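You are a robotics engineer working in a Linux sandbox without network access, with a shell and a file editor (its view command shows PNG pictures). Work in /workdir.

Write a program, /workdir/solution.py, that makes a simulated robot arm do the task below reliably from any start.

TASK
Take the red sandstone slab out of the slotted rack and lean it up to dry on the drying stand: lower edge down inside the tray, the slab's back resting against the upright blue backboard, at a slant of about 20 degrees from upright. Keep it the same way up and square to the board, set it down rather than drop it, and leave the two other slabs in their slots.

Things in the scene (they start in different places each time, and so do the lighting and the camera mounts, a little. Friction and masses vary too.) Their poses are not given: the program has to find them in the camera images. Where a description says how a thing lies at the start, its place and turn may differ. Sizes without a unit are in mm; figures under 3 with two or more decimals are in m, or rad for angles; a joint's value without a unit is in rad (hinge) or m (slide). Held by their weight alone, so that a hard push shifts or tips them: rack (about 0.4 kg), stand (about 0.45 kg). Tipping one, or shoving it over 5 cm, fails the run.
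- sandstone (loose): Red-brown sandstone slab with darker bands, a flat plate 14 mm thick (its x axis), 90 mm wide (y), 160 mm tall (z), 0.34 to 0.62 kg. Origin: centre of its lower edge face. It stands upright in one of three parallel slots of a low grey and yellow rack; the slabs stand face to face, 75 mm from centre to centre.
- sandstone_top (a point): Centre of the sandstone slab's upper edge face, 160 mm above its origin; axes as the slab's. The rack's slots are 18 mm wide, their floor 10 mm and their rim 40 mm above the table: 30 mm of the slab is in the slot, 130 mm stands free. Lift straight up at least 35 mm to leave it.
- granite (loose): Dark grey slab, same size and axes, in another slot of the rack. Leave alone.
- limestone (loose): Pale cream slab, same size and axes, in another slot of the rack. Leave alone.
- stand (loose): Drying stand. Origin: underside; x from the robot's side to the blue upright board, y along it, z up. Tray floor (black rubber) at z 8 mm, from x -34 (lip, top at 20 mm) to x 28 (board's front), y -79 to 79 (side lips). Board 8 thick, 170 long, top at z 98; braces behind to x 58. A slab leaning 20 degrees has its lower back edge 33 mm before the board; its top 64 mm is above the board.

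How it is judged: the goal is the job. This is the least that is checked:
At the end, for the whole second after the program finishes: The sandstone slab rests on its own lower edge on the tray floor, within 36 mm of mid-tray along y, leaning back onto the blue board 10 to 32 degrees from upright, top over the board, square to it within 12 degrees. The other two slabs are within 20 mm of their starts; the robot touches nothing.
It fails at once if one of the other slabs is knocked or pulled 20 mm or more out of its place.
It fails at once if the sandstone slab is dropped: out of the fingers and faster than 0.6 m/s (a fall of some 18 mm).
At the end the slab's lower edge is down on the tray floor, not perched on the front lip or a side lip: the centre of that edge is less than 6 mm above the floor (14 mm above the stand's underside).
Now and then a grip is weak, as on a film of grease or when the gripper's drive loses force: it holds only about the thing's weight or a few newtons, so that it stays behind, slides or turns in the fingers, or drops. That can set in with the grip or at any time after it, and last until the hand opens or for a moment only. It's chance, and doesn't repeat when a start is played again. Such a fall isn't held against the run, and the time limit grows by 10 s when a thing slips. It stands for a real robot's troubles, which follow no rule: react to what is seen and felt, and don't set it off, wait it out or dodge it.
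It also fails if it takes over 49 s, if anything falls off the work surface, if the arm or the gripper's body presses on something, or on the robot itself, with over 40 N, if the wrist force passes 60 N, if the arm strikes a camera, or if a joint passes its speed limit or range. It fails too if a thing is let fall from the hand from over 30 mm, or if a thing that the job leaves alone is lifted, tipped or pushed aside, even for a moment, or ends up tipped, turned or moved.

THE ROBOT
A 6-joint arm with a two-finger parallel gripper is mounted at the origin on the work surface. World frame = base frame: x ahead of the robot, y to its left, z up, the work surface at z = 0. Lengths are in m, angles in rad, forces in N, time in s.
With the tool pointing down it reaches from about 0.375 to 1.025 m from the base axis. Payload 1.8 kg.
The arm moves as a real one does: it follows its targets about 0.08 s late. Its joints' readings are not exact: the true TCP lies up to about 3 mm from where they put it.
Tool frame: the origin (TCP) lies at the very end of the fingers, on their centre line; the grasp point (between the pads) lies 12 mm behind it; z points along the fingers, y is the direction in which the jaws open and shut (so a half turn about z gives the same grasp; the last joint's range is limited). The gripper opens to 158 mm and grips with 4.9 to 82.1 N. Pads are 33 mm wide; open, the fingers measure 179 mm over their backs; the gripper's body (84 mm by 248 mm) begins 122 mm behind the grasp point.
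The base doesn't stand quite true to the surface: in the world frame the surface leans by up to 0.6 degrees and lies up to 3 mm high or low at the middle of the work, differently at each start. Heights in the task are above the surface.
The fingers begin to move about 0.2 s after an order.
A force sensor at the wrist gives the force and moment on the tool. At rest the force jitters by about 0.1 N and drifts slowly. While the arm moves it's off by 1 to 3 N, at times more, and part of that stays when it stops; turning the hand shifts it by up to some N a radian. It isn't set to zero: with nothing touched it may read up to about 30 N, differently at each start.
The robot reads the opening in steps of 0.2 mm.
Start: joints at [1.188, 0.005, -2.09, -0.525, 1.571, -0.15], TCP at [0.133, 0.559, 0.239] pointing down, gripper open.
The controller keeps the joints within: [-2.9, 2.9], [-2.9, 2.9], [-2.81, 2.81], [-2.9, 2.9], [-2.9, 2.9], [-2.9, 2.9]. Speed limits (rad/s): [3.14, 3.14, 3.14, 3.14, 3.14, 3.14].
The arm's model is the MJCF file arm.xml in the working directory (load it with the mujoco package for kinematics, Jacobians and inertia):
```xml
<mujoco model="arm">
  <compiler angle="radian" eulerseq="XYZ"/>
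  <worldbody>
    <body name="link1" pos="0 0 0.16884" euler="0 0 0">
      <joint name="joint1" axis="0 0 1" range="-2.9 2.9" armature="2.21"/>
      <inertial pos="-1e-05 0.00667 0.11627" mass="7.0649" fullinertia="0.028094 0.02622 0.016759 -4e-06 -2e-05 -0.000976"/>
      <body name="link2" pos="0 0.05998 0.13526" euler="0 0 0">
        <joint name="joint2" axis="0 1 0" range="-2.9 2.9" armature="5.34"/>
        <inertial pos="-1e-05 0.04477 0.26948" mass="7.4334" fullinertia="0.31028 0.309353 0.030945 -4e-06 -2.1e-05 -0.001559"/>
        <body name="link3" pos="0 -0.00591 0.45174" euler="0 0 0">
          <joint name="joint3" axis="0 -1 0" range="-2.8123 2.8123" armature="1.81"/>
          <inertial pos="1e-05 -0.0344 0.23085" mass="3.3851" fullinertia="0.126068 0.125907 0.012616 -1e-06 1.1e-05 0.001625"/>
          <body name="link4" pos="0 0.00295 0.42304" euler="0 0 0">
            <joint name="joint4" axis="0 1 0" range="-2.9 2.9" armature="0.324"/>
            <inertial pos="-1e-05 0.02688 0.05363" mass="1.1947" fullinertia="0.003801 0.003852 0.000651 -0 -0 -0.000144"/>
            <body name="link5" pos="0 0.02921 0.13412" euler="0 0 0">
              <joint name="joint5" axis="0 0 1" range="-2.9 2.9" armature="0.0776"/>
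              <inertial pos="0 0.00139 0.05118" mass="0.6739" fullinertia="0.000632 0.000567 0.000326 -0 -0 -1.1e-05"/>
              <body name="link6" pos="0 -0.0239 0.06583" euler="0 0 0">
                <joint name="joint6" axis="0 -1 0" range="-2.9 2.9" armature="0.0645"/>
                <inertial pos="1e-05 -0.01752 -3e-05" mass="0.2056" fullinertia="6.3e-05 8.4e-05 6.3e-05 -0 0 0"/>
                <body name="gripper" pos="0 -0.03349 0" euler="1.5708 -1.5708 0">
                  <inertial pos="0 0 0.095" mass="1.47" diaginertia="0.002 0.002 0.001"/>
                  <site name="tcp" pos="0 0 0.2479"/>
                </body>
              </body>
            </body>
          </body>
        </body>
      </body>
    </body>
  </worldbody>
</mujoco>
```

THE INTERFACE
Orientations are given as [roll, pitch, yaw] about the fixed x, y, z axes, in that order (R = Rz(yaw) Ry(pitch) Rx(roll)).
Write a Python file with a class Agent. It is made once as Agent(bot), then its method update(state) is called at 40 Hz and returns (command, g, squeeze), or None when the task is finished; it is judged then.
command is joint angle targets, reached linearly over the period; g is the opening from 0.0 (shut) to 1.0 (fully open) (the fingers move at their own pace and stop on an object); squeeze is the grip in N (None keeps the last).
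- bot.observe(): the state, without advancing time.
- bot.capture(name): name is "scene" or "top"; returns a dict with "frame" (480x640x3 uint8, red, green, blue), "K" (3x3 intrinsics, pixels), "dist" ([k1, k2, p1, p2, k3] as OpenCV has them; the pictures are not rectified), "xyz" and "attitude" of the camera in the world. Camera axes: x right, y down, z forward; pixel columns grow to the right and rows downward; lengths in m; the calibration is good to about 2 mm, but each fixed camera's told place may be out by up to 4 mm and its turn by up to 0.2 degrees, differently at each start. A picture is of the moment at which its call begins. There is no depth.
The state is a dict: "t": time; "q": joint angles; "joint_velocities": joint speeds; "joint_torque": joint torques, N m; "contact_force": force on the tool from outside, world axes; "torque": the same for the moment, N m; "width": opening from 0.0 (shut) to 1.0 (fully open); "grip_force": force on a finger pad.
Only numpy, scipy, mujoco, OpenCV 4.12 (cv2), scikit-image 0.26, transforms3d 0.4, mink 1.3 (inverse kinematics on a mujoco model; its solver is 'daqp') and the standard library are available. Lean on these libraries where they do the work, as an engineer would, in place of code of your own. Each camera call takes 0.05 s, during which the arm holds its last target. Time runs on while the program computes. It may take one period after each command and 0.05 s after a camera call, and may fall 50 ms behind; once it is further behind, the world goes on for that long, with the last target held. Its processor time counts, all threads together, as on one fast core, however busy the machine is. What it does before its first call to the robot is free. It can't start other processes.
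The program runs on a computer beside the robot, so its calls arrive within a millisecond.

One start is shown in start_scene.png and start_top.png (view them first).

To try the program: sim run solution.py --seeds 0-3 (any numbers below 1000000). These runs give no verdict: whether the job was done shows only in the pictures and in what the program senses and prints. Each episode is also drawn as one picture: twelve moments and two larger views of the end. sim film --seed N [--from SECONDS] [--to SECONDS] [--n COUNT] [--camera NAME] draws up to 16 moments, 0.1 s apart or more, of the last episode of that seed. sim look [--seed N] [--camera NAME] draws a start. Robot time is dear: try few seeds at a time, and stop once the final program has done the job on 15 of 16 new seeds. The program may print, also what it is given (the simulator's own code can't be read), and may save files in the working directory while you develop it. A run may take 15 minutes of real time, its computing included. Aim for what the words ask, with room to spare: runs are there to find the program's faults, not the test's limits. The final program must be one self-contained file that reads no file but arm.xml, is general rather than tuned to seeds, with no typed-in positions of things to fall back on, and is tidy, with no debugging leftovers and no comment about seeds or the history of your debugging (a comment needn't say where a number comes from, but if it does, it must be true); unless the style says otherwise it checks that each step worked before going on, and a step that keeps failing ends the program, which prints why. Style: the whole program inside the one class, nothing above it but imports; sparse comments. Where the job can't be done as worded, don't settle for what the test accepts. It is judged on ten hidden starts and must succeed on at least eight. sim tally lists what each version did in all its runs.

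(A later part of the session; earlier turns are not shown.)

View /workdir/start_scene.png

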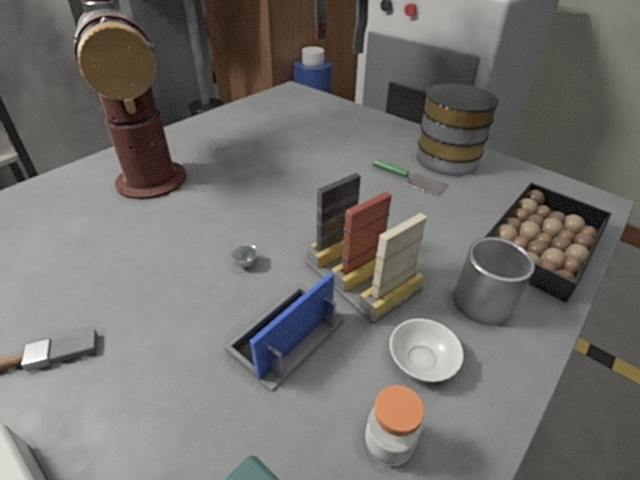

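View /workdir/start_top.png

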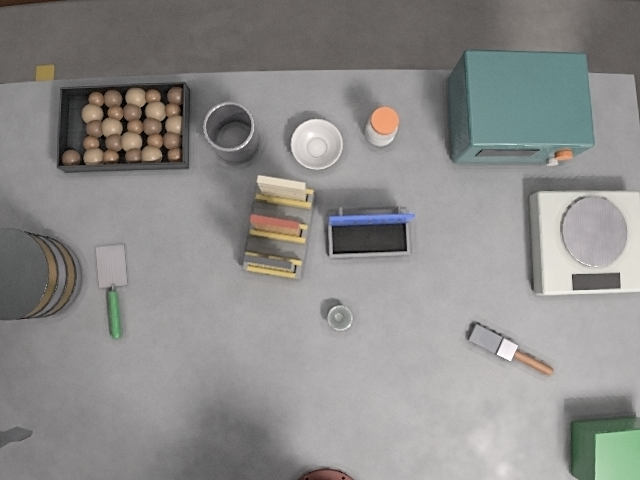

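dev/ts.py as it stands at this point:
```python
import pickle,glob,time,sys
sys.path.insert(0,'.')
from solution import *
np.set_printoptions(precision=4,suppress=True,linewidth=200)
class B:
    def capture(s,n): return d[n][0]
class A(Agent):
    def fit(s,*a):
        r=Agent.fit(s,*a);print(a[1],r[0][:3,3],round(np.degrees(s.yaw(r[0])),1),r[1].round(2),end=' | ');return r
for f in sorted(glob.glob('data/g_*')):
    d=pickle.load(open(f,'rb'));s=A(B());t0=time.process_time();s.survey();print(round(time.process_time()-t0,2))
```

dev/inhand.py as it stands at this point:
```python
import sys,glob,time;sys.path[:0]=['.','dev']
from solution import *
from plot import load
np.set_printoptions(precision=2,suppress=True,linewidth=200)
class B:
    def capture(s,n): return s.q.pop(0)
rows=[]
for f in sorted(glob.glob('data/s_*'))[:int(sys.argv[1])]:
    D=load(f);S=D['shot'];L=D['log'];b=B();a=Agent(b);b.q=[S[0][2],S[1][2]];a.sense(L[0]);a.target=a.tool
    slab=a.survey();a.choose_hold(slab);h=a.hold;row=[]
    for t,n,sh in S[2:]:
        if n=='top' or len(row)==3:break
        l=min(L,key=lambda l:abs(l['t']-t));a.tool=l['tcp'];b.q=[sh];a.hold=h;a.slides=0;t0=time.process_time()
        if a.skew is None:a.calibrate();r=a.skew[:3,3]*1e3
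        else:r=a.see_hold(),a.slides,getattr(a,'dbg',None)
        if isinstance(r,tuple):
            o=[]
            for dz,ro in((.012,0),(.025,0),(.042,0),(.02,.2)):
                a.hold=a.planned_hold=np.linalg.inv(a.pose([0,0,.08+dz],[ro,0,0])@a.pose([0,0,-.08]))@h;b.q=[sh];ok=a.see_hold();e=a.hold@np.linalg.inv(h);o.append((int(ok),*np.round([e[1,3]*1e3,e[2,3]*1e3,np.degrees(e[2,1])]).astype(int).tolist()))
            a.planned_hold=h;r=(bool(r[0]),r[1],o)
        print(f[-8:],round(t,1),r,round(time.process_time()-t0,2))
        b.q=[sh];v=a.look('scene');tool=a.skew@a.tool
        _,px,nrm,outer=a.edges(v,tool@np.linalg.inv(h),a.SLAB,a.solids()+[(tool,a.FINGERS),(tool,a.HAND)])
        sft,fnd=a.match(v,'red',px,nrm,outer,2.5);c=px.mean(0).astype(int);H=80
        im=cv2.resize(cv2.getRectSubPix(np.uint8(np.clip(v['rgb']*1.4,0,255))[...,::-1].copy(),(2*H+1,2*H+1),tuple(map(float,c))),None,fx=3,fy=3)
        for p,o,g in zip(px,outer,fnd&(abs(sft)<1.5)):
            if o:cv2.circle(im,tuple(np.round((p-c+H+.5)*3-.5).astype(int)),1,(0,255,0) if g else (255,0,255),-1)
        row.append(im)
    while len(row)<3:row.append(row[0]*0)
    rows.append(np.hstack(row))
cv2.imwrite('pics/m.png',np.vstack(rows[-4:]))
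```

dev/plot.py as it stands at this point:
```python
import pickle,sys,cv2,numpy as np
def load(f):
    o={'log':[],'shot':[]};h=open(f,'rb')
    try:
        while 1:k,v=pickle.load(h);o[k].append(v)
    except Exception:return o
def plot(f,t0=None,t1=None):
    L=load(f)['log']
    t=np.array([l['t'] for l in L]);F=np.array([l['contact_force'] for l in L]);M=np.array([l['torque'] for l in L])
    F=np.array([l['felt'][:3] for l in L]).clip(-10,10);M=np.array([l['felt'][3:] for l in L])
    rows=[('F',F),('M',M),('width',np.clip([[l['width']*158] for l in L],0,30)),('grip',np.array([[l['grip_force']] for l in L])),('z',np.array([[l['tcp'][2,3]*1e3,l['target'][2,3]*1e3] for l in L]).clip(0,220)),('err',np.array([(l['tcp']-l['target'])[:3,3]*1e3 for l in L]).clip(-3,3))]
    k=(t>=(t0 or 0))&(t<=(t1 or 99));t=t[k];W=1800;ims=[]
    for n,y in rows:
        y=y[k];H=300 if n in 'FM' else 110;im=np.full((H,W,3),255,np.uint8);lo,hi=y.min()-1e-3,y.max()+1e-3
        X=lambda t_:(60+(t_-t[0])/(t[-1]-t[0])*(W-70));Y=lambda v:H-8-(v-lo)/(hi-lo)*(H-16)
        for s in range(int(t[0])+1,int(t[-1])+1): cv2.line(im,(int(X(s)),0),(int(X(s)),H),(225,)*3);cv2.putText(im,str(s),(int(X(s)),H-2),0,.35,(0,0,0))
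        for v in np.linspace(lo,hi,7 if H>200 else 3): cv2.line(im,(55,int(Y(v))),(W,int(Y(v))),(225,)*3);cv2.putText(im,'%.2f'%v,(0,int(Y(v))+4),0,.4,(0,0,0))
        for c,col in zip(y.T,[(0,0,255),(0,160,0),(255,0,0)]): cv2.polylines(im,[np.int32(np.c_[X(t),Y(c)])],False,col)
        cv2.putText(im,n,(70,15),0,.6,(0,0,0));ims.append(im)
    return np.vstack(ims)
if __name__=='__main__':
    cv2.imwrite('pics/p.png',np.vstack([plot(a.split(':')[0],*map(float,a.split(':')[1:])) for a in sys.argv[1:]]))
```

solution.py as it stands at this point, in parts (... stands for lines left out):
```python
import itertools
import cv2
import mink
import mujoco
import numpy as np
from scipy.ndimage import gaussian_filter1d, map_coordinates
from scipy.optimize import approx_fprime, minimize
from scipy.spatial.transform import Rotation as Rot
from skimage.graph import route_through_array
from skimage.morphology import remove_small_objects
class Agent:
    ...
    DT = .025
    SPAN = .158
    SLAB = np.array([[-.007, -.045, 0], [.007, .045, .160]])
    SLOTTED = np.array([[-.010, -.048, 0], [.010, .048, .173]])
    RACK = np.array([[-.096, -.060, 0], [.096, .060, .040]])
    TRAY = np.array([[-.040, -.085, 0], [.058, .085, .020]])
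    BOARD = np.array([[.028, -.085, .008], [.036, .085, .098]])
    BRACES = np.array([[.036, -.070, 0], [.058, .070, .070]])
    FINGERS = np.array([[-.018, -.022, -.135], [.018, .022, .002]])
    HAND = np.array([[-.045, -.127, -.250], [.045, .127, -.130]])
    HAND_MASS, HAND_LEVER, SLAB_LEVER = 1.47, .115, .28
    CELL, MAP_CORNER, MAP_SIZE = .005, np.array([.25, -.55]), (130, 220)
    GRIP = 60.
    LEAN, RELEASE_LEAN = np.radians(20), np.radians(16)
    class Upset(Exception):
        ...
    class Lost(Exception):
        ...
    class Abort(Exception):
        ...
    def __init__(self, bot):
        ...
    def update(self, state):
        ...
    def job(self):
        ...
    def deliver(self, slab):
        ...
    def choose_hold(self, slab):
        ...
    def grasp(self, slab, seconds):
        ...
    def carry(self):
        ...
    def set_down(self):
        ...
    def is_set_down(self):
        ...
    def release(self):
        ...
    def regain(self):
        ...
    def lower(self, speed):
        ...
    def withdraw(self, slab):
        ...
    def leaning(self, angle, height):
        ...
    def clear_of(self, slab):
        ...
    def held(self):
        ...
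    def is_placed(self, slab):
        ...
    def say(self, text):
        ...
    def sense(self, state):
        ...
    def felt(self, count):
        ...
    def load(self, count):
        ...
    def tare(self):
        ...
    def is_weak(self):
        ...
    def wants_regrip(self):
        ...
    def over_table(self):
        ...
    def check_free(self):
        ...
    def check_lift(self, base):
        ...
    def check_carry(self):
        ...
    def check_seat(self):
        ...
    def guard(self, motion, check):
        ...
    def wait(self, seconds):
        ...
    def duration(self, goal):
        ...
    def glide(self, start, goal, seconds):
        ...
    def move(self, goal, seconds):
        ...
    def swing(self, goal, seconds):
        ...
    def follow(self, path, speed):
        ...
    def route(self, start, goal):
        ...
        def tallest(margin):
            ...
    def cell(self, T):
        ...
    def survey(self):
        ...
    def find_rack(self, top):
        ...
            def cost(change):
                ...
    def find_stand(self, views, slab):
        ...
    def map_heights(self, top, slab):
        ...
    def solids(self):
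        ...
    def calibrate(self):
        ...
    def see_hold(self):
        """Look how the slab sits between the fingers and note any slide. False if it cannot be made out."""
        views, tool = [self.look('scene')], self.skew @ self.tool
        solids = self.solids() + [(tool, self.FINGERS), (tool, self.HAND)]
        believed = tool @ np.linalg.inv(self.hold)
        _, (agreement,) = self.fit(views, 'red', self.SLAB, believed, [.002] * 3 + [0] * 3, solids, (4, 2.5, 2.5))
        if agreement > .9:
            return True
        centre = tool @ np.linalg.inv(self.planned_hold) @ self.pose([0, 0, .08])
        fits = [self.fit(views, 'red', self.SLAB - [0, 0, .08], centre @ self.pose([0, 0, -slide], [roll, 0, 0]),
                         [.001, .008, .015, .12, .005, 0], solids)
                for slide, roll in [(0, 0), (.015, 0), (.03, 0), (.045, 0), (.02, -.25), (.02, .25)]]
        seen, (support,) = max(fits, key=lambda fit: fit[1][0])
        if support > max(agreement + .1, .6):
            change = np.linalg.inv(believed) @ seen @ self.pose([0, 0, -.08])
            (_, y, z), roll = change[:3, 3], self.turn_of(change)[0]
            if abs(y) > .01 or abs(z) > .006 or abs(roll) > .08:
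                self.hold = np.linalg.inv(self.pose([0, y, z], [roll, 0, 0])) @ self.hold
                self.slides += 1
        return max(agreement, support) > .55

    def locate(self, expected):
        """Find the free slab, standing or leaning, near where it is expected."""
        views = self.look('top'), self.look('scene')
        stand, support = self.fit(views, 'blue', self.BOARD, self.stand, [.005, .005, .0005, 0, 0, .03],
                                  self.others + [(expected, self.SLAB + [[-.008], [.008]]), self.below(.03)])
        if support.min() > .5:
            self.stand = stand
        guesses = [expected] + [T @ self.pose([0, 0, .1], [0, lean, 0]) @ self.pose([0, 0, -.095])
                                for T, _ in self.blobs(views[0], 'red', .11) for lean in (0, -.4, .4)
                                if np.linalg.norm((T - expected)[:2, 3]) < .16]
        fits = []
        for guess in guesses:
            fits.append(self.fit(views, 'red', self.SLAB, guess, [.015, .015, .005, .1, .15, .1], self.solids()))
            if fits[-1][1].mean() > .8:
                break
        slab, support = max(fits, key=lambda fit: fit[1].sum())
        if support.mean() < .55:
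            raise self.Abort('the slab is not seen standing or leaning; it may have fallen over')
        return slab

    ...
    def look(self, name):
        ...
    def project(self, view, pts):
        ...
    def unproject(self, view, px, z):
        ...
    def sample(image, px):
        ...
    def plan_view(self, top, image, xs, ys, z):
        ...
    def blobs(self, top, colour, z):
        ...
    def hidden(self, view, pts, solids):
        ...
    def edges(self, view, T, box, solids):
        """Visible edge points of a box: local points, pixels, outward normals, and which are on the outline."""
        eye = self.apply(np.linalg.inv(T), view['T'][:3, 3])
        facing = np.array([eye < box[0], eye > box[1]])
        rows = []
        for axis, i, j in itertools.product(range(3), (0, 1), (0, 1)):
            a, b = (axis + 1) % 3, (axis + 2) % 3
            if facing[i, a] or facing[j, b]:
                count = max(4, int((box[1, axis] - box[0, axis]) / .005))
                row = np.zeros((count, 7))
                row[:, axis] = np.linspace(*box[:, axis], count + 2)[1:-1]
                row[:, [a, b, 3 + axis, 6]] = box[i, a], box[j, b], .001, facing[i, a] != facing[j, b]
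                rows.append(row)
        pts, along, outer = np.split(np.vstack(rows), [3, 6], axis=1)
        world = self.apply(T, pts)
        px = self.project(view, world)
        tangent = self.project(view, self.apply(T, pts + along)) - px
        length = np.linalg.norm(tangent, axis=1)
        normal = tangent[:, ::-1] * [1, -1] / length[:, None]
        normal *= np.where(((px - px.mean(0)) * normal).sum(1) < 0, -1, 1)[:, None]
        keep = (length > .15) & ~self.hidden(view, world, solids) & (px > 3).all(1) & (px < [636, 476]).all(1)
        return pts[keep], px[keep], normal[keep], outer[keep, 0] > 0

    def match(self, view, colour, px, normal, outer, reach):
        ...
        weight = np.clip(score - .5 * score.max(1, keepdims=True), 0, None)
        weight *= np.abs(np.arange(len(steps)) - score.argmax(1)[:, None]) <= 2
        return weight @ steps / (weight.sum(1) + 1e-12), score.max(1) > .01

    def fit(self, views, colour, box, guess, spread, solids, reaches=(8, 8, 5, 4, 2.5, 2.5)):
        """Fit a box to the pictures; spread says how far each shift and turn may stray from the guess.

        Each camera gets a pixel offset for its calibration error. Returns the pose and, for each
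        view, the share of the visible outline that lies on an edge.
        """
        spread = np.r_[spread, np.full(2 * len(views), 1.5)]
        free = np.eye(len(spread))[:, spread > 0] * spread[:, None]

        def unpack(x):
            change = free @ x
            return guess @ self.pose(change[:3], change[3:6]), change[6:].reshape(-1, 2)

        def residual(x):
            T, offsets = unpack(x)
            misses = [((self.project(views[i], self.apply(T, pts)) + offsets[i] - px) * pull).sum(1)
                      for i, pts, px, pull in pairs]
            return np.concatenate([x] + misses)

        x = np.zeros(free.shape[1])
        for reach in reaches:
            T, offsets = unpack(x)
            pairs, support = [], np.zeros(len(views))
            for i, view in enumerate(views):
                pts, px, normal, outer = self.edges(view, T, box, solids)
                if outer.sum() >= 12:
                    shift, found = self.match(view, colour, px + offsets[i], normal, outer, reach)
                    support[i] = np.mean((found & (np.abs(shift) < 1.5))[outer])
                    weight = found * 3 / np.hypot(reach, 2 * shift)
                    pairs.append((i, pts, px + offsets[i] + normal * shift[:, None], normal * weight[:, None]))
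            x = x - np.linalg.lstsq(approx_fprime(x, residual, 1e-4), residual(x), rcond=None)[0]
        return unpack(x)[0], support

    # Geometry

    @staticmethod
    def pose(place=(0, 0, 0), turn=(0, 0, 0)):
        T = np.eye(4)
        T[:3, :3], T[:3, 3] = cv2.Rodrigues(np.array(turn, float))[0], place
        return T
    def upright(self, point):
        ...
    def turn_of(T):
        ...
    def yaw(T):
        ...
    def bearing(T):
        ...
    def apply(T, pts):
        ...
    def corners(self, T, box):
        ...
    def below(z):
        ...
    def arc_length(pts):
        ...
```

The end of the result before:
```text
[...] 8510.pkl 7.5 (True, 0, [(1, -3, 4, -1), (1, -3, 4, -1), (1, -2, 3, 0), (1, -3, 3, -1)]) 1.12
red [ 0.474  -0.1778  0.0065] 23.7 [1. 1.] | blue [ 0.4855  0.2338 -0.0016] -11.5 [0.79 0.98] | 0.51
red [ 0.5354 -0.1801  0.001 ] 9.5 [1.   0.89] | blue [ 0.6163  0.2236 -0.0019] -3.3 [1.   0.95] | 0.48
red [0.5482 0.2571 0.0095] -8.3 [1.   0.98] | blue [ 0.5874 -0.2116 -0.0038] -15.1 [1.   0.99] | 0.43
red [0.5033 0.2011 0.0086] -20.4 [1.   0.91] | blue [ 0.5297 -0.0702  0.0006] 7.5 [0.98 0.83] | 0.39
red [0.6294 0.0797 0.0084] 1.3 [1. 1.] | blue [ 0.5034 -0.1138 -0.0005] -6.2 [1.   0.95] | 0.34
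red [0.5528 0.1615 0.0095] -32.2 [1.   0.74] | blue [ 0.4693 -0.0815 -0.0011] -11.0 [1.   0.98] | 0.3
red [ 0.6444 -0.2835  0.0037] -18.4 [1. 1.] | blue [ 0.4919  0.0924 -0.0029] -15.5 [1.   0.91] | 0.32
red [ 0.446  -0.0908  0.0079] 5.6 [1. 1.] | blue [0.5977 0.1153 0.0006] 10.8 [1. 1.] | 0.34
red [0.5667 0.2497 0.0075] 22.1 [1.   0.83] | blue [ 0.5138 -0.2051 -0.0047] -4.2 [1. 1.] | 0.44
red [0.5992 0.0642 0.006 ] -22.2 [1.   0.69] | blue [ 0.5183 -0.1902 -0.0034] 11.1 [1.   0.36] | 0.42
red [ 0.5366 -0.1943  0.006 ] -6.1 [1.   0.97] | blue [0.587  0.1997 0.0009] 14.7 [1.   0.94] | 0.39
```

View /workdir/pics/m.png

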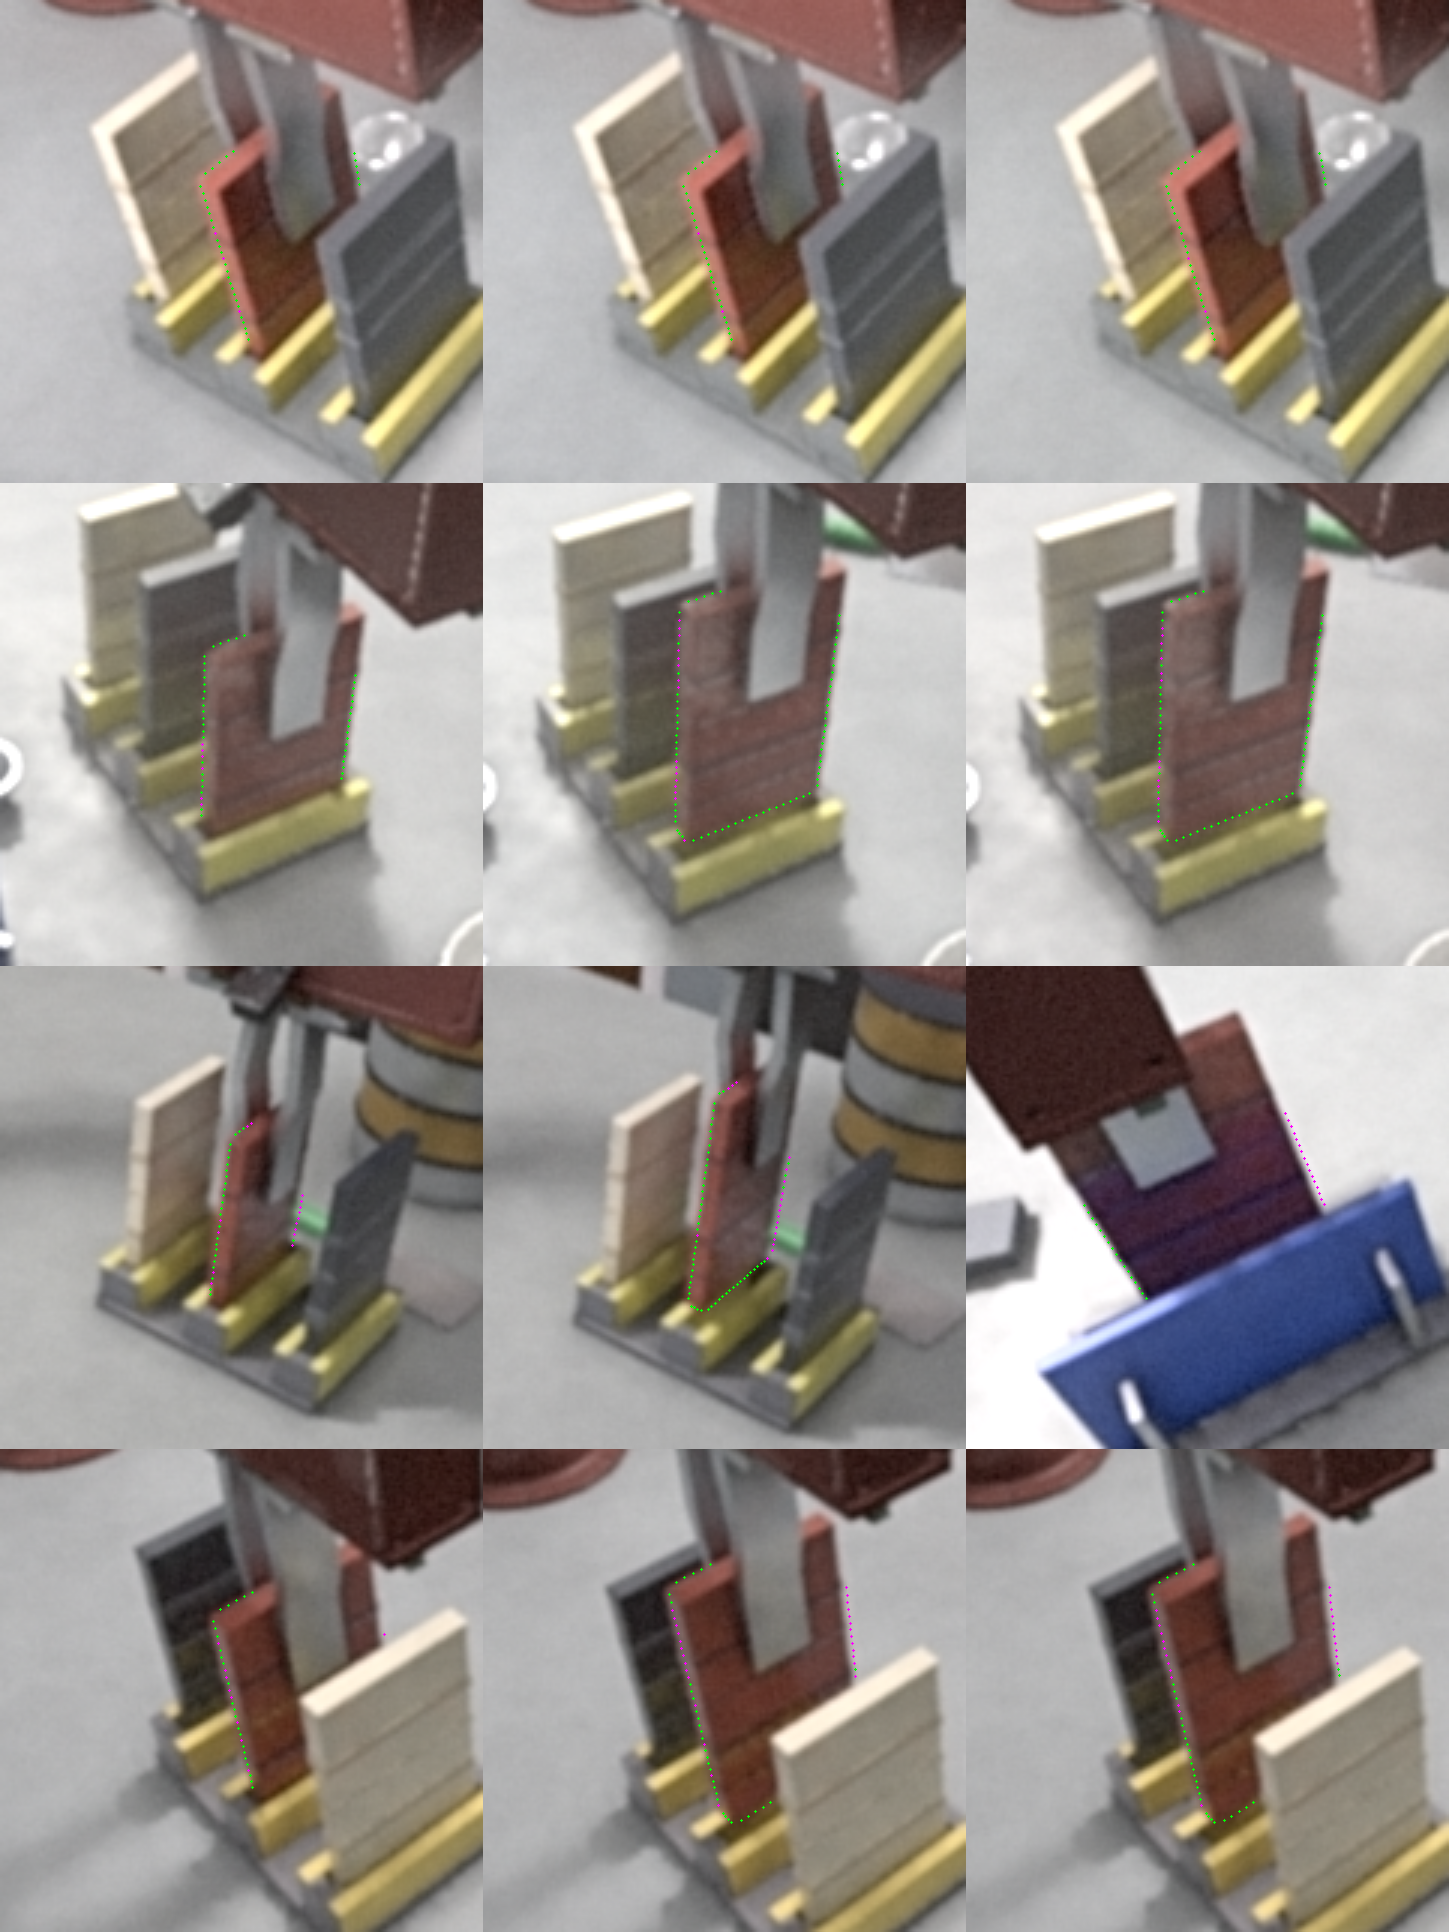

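```bash
cd /workdir; python - <<'E'
s=open('solution.py').read()
def rep(a,b):
    global s
    assert s.count(a)==1,a
    s=s.replace(a,b)
def between(a,b,new):
    global s
    i=s.index(a);j=s.index(b,i);s=s[:i]+new+s[j:]
between("        Each camera gets a pixel","    # Geometry",'''        Each camera gets a pixel offset for its calibration error and a swell of the outline for blur.
        Returns the pose and, for each view, the share of the visible outline that lies on an edge.
        """
        spread = np.r_[spread, np.tile([1.5, 1.5, .6], len(views))]
        free = np.diag(spread)[:, spread > 0]

        def unpack(x):
            change = free @ x
            return guess @ self.pose(change[:3], change[3:6]), change[6:].reshape(-1, 3)

        def pixels(x, i, pts, outward):
            T, slack = unpack(x)
            return self.project(views[i], self.apply(T, pts)) + slack[i, :2] + slack[i, 2] * outward

        def residual(x):
            return np.concatenate([x] + [((pixels(x, *model) - px) * pull).sum(1) for model, px, pull in pairs])

        x = np.zeros(free.shape[1])
        for reach in reaches:
            pairs, support = [], np.zeros(len(views))
            for i, view in enumerate(views):
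                pts, normal, outer = self.edges(view, unpack(x)[0], box, solids)
                if outer.sum() >= 12:
                    model = i, pts, normal * outer[:, None]
                    px = pixels(x, *model)
                    shift, found = self.match(view, colour, px, normal, outer, reach)
                    support[i] = np.mean((found & (np.abs(shift) < 1.5))[outer])
                    weight = found * 2 / np.hypot(reach, 2 * shift)
                    pairs.append((model, px + normal * shift[:, None], normal * weight[:, None]))
            x = x - np.linalg.lstsq(approx_fprime(x, residual, 1e-4), residual(x), rcond=None)[0]
        return unpack(x)[0], support

''')
rep("return pts[keep], px[keep], normal[keep]","return pts[keep], normal[keep]")
rep("local points, pixels, outward normals,","local points, outward normals in the picture,")
between("        believed = tool @","    def locate(",'''        middle = self.pose([0, 0, .08])
        believed, planned = (tool @ np.linalg.inv(hold) @ middle for hold in (self.hold, self.planned_hold))

        def fit_from(guess):
            seen, (support,) = self.fit(views, 'red', self.SLAB - [0, 0, .08], guess,
                                        [.001, .007, .012, .1, .005, 0], solids)
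            return seen, support
        seen, support = fit_from(believed)
        if support < .88:
            rival = max((fit_from(planned @ self.pose([0, 0, -slide], [roll, 0, 0])) for slide, roll in
                         [(0, 0), (.015, 0), (.03, 0), (.045, 0), (.02, -.25), (.02, .25)]), key=lambda fit: fit[1])
            if rival[1] > support + .1:
                seen, support = rival
        change = np.linalg.inv(believed) @ seen
        (_, y, z), roll = change[:3, 3], self.turn_of(change)[0]
        if support > .65 and (abs(y) > .01 or abs(z) > .007 or abs(roll) > .08):
            self.hold = middle @ np.linalg.inv(middle @ self.pose([0, y, z], [roll, 0, 0])) @ self.hold
            self.slides += 1
        return support > .55

''')
open('solution.py','w').write(s)
t=open('dev/inhand.py').read()
t=t.replace("_,px,nrm,outer=a.edges(v,tool@np.linalg.inv(h),a.SLAB,a.solids()+[(tool,a.FINGERS),(tool,a.HAND)])","pts,nrm,outer=a.edges(v,tool@np.linalg.inv(h),a.SLAB,a.solids()+[(tool,a.FINGERS),(tool,a.HAND)]);px=a.project(v,a.apply(tool@np.linalg.inv(h),pts))")
t=t.replace("sorted(glob.glob('data/s_*'))[:int(sys.argv[1])]","sorted(glob.glob('data/r_*'))+sorted(glob.glob('data/s_*'))[:int(sys.argv[1])]")
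t=t.replace("D=load(f);S=D['shot']","D=load(f) if 's_' in f else pickle.load(open(f,'rb'));S=D.get('shot') or D['shots']").replace("import sys,","import pickle,sys,")
t=t.replace("a.choose_hold(slab);h=a.hold;row=[]","a.choose_hold(slab);h=a.planned_hold=a.hold if 's_' in f else D['extra']['hold'];row=[]\n    if len(S)<3:continue")
t=t.replace("        if isinstance(r,tuple):","        if isinstance(r,tuple):\n            print('  *' if r[1] else '   ',end='')")
open('dev/inhand.py','w').write(t)
E
export OMP_NUM_THREADS=1; python dev/inhand.py 4; python dev/ts.py
```

```text
1346.pkl 6.2 [-2.11  0.75  0.89] 0.04
   1346.pkl 7.7 (True, 0, [(1, 0, -12, 0), (1, 1, -7, 0), (1, 1, -5, 0), (1, 1, -7, 0)]) 1.33
   1346.pkl 12.4 (True, 0, [(1, 0, -12, 0), (1, 8, -14, 2), (1, 6, -8, 2), (1, 5, -10, 1)]) 1.23
1521.pkl 6.2 [-2.31 -2.19 -1.78] 0.04
   1521.pkl 7.7 (True, 0, [(1, 0, -1, 0), (1, 1, -1, 0), (1, 1, -2, 0), (1, 0, -1, 0)]) 0.41
   1521.pkl 13.7 (True, 0, [(1, 0, -2, 1), (1, 7, -8, 4), (1, 7, -9, 4), (1, 0, -5, 1)]) 1.0
9821.pkl 6.2 [0. 0. 0.] 0.02
red [ 0.4761 -0.1802  0.0089] 23.4 [1. 1.] | blue [ 0.4877  0.2342 -0.0004] -11.9 [0.84 0.95] | 0.37
red [ 0.5368 -0.1839  0.0056] 9.3 [0.91 0.66] | blue [ 0.6149  0.2251 -0.0012] -3.9 [1.   0.97] | 0.31
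red [0.5484 0.2562 0.0104] -8.5 [1.   0.98] | blue [ 0.5883 -0.2125 -0.0023] -15.1 [1.   0.99] | 0.34
red [0.5039 0.1993 0.0105] -20.5 [1.   0.98] | blue [ 0.5295 -0.0707  0.0006] 7.4 [1.   0.76] | 0.3
red [0.6298 0.0768 0.0105] 1.0 [1. 1.] | blue [ 0.5029 -0.1127 -0.0013] -6.0 [1.   0.92] | 0.28
red [0.5545 0.1593 0.0112] -32.1 [1. 1.] | blue [ 0.4706 -0.0835 -0.    ] -11.3 [1.   0.95] | 0.28
red [ 0.6469 -0.2856  0.0078] -18.5 [1.   0.96] | blue [ 0.4929  0.0896 -0.0007] -16.1 [1.   0.94] | 0.36
red [ 0.4477 -0.0928  0.0099] 5.4 [1. 1.] | blue [0.5987 0.1151 0.0007] 10.7 [1. 1.] | 0.4
red [0.566  0.2482 0.0087] 21.9 [1.   0.82] | blue [ 0.5157 -0.2071 -0.0028] -4.2 [1. 1.] | 0.38
red [0.6013 0.0594 0.01  ] -22.5 [1.  0.7] | blue [ 0.5219 -0.1934 -0.    ] 10.7 [1.   0.58] | 0.42
red [ 0.5405 -0.1969  0.0104] -6.1 [1. 1.] | blue [0.5866 0.1999 0.0008] 14.7 [1.   0.89] | 0.39
Traceback (most recent call last):
  File "/workdir/dev/inhand.py", line 25, in <module>
    pts,nrm,outer=a.edges(v,tool@np.linalg.inv(h),a.SLAB,a.solids()+[(tool,a.FINGERS),(tool,a.HAND)]);px=a.project(v,a.apply(tool@np.linalg.inv(h),pts))
                                                                                                         ~~~~~~~~~^^^^^^^^^^^^^^^^^^^^^^^^^^^^^^^^^^^^^^
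  File "/workdir/solution.py", line 531, in project
    return cv2.projectPoints(local, np.zeros(3), np.zeros(3), view['K'], view['dist'])[0][:, 0]
           ~~~~~~~~~~~~~~~~~~~~~~~~~~~~~~~~~~~~~~~~~~~~~~~~~~~~~~~~~~~~~~~~~~~~~~~~~~~~~~^^^^^^
TypeError: 'NoneType' object is not subscriptable
```

```bash
cd /workdir; sed -i 's/;px=a.project(v,a.apply(tool@np.linalg.inv(h),pts))/\n        if not len(pts):row.append(np.zeros((483,483,3),np.uint8));continue\n        px=a.project(v,a.apply(tool@np.linalg.inv(h),pts))/' dev/inhand.py; export OMP_NUM_THREADS=1; python dev/inhand.py 4;  python dev/mock.py 'range(12,132)' > dev/mock1.txt; grep -A1 FAIL dev/mock1.txt; tail -1 dev/mock1.txt
```

```text
1346.pkl 6.2 [-2.11  0.75  0.89] 0.05
   1346.pkl 7.7 (True, 0, [(1, 0, -12, 0), (1, 1, -7, 0), (1, 1, -5, 0), (1, 1, -7, 0)]) 1.39
   1346.pkl 12.4 (True, 0, [(1, 0, -12, 0), (1, 8, -14, 2), (1, 6, -8, 2), (1, 5, -10, 1)]) 1.3
1521.pkl 6.2 [-2.31 -2.19 -1.78] 0.04
   1521.pkl 7.7 (True, 0, [(1, 0, -1, 0), (1, 1, -1, 0), (1, 1, -2, 0), (1, 0, -1, 0)]) 0.41
   1521.pkl 13.7 (True, 0, [(1, 0, -2, 1), (1, 7, -8, 4), (1, 7, -9, 4), (1, 0, -5, 1)]) 1.24
9821.pkl 6.2 [0. 0. 0.] 0.02
   9821.pkl 7.7 (False, 0, [(0, 0, -12, 0), (0, 0, -25, 0), (0, 0, -42, 0), (0, -20, -18, -11)]) 0.62
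  *9821.pkl 14.3 (True, 1, [(1, -2, 0, 0), (1, -1, -4, 0), (1, -2, 0, 0), (1, -3, -2, -1)]) 0.69
0121.pkl 6.2 [-1.53  2.74  3.77] 0.05
   0121.pkl 7.7 (True, 0, [(1, 1, -2, 0), (1, 1, -1, 0), (1, 1, -2, 0), (1, 0, -3, 0)]) 0.86
   0121.pkl 12.2 (True, 0, [(1, -4, -3, -2), (1, -3, -4, -2), (1, -6, -4, -3), (1, -5, -4, -3)]) 1.49
0427.pkl 6.2 [-0.14  1.13 -0.22] 0.05
  *0427.pkl 7.7 (True, 1, [(1, -4, 14, -1), (1, -2, -3, -1), (1, -4, -3, -2), (1, -3, -3, -2)]) 1.44
   0427.pkl 14.0 (True, 0, [(1, 0, -12, 0), (1, -2, -4, -1), (1, -2, 5, -1), (1, -3, -19, -1)]) 0.83
8515.pkl 6.2 [-0.36  2.5   0.85] 0.05
   8515.pkl 7.7 (True, 0, [(1, 2, -2, 1), (1, 3, -4, 1), (1, 4, -5, 1), (1, 2, -3, 0)]) 0.59
   8515.pkl 14.5 (True, 0, [(1, 0, -1, -1), (1, 0, -4, -1), (1, 0, -1, -1), (1, -1, 1, -1)]) 0.79
9118.pkl 6.2 [-1.56  0.8  -0.45] 0.04
   9118.pkl 7.8 (True, 0, [(1, -1, -1, 0), (1, 0, -2, 0), (1, -1, 0, 0), (1, -1, -2, -1)]) 0.43
   9118.pkl 12.4 (True, 0, [(1, 0, -4, -2), (1, 13, -13, 5), (1, -3, 1, -1), (1, -4, -4, -7)]) 0.41
1143.pkl 6.3 [2.96 1.85 0.27] 0.04
  *1143.pkl 7.8 (True, 1, [(1, 3, 22, 5), (1, 11, -8, 4), (1, 19, -3, 9), (1, -15, 13, -4)]) 1.05
   1143.pkl 14.2 (True, 0, [(1, -4, 0, -1), (1, -4, 2, -1), (1, -4, 2, -1), (1, -5, -1, -1)]) 0.51
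2429.pkl 6.2 [-1.53  0.43  1.26] 0.04
   2429.pkl 7.7 (True, 0, [(1, 0, 0, 0), (1, 0, 0, 0), (1, 0, 0, 0), (1, -1, 0, 0)]) 0.41
   2429.pkl 13.8 (True, 0, [(1, 1, -3, -1), (1, 9, -9, 3), (1, -1, 1, 0), (1, -20, 12, -11)]) 0.64
8002.pkl 5.7 [-2.11  0.61 -3.25] 0.04
   8002.pkl 6.0 (True, 0, [(1, -1, 0, 0), (1, 0, -1, 0), (1, -1, 0, 0), (1, -1, -1, 0)]) 0.39
   8002.pkl 6.8 (True, 0, [(1, -1, 0, 0), (1, 0, -1, 0), (1, 0, -2, 0), (1, -1, -1, -1)]) 0.38
8157.pkl 5.7 [-0.36  3.56  0.12] 0.04
   8157.pkl 7.1 (True, 0, [(1, -2, -1, -1), (1, -2, -2, -1), (1, -1, -2, -1), (1, -3, -2, -1)]) 1.28
   8157.pkl 7.5 (True, 0, [(1, -2, -2, -1), (1, -1, -2, -1), (1, -2, -3, -1), (1, -2, -2, -1)]) 1.51
8406.pkl 5.7 [-0.67  0.02 -1.33] 0.04
   8406.pkl 7.1 (True, 0, [(1, 6, -4, 3), (1, 8, -7, 3), (1, 6, -4, 3), (1, 2, -2, 1)]) 0.51
   8406.pkl 12.9 (True, 0, [(1, 0, -12, 0), (1, 0, -25, 0), (1, 0, -27, 0), (1, 0, -20, 0)]) 0.35
8510.pkl 5.7 [-1.94  1.36  2.18] 0.05
   8510.pkl 7.1 (True, 0, [(1, 2, -2, 1), (1, 3, -5, 1), (1, 2, -2, 1), (1, 2, -3, 0)]) 0.81
  *8510.pkl 7.5 (True, 1, [(1, 2, 1, 1), (1, 2, 0, 1), (1, 1, -4, 0), (1, 1, -3, 0)]) 1.4
FAIL 19 {'kind': 'grease', 'at': 4.93, 'hold': 0.69, 'dur': 99} t=34.8 lean=90.0 p=[  1. 153.  45.] peak=8 shift=[0, 0, 0] []
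      10.0 s: the load changed | 11.3 s: the slab has shifted in the fingers | 12.6 s: the slab cannot be seen between the fingers | 16.3 s:  -0.9 deg, -0.7  | 21.8 s: the fingers did not close on the slab | 25.5 s:  -1.3 deg, -0.1  | 31.0 s: the fingers did not close on the slab | 34.7 s:  -1.2 deg, -0.2  | Stopped: the slab is not in place after three tries
--
FAIL 24 {'kind': 'drive', 'at': 7.06, 'hold': 0.78, 'dur': 99} t=28.5 lean=23.9 p=[-18.  -5.  11.] peak=75 shift=[0, 0, 22] []
      12.2 s: the load changed | 18.1 s: the slab has shifted in the fingers | 28.4 s:  23.8 deg, -0.4 
--
FAIL 37 {'kind': 'drive', 'at': 3.9, 'hold': 0.88, 'dur': 0.34} t=33.9 lean=19.8 p=[-13.   1.  10.] peak=12 shift=[1, 1, 8] ['DROP']
      9.2 s: the slab touched something | 11.5 s: the slab has shifted in the fingers | 12.9 s: the slab cannot be seen between the fingers | 16.7 s:  -13.5 deg, -19.0  | 33.8 s:  20.4 deg, 3.2 
--
FAIL 48 {'kind': 'drive', 'at': 3.51, 'hold': 0.41, 'dur': 99} t=13.5 lean=-45.6 p=[   0. -243.   45.] peak=9 shift=[0, 0, 0] []
      8.5 s: the load changed | 9.7 s: the slab cannot be seen between the fingers | Stopped: the slab is not seen standing or leaning; it may have fallen over
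--
FAIL 51 {'kind': 'grease', 'at': 3.9, 'hold': 0.61, 'dur': 99} t=15.2 lean=-90.0 p=[  18. -162.   48.] peak=6 shift=[0, 0, 0] []
      8.9 s: the load changed | 10.2 s: the slab has shifted in the fingers | 11.4 s: the slab cannot be seen between the fingers | Stopped: the slab is not seen standing or leaning; it may have fallen over
--
FAIL 78 {'kind': 'drive', 'at': 3.26, 'hold': 0.83, 'dur': 99} t=31.7 lean=90.0 p=[ 85. 226.  45.] peak=8 shift=[0, 0, 0] []
      8.3 s: the load changed | 9.5 s: the slab cannot be seen between the fingers | 13.2 s:  -13.2 deg, 11.9  | 18.7 s: the fingers did not close on the slab | 22.4 s:  -13.3 deg, 11.8  | 27.9 s: the fingers did not close on the slab | 31.6 s:  -13.1 deg, 12.6  | Stopped: the slab is not in place after three tries
--
FAIL 81 {'kind': 'drive', 'at': 5.36, 'hold': 0.79, 'dur': 0.49} t=18.3 lean=-90.0 p=[ -10. -128.   45.] peak=8 shift=[0, 0, 0] []
      10.5 s: the load changed | 14.5 s: the fingers did not close on the slab | Stopped: the slab is not seen standing or leaning; it may have fallen over
--
FAIL 86 {'kind': 'drive', 'at': 5.11, 'hold': 0.97, 'dur': 99} t=15.3 lean=90.0 p=[ -2. 147.  45.] peak=7 shift=[0, 0, 0] []
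      10.3 s: the load changed | 11.5 s: the slab cannot be seen between the fingers | Stopped: the slab is not seen standing or leaning; it may have fallen over
FAIL 87 {'kind': 'grease', 'at': 3.3, 'hold': 0.39, 'dur': 99} t=13.4 lean=90.0 p=[124. 100.   7.] peak=8 shift=[0, 0, 0] ['DROP']
      8.3 s: the load changed | 9.5 s: the slab cannot be seen between the fingers | Stopped: the slab is not seen standing or leaning; it may have fallen over
--
FAIL 108 {'kind': 'drive', 'at': 3.25, 'hold': 0.6, 'dur': 99} t=13.2 lean=90.0 p=[ 58. 208.  45.] peak=12 shift=[1, 1, 0] []
      8.3 s: the load changed | 9.4 s: the slab cannot be seen between the fingers | Stopped: the slab is not seen standing or leaning; it may have fallen over
110 of 120
```

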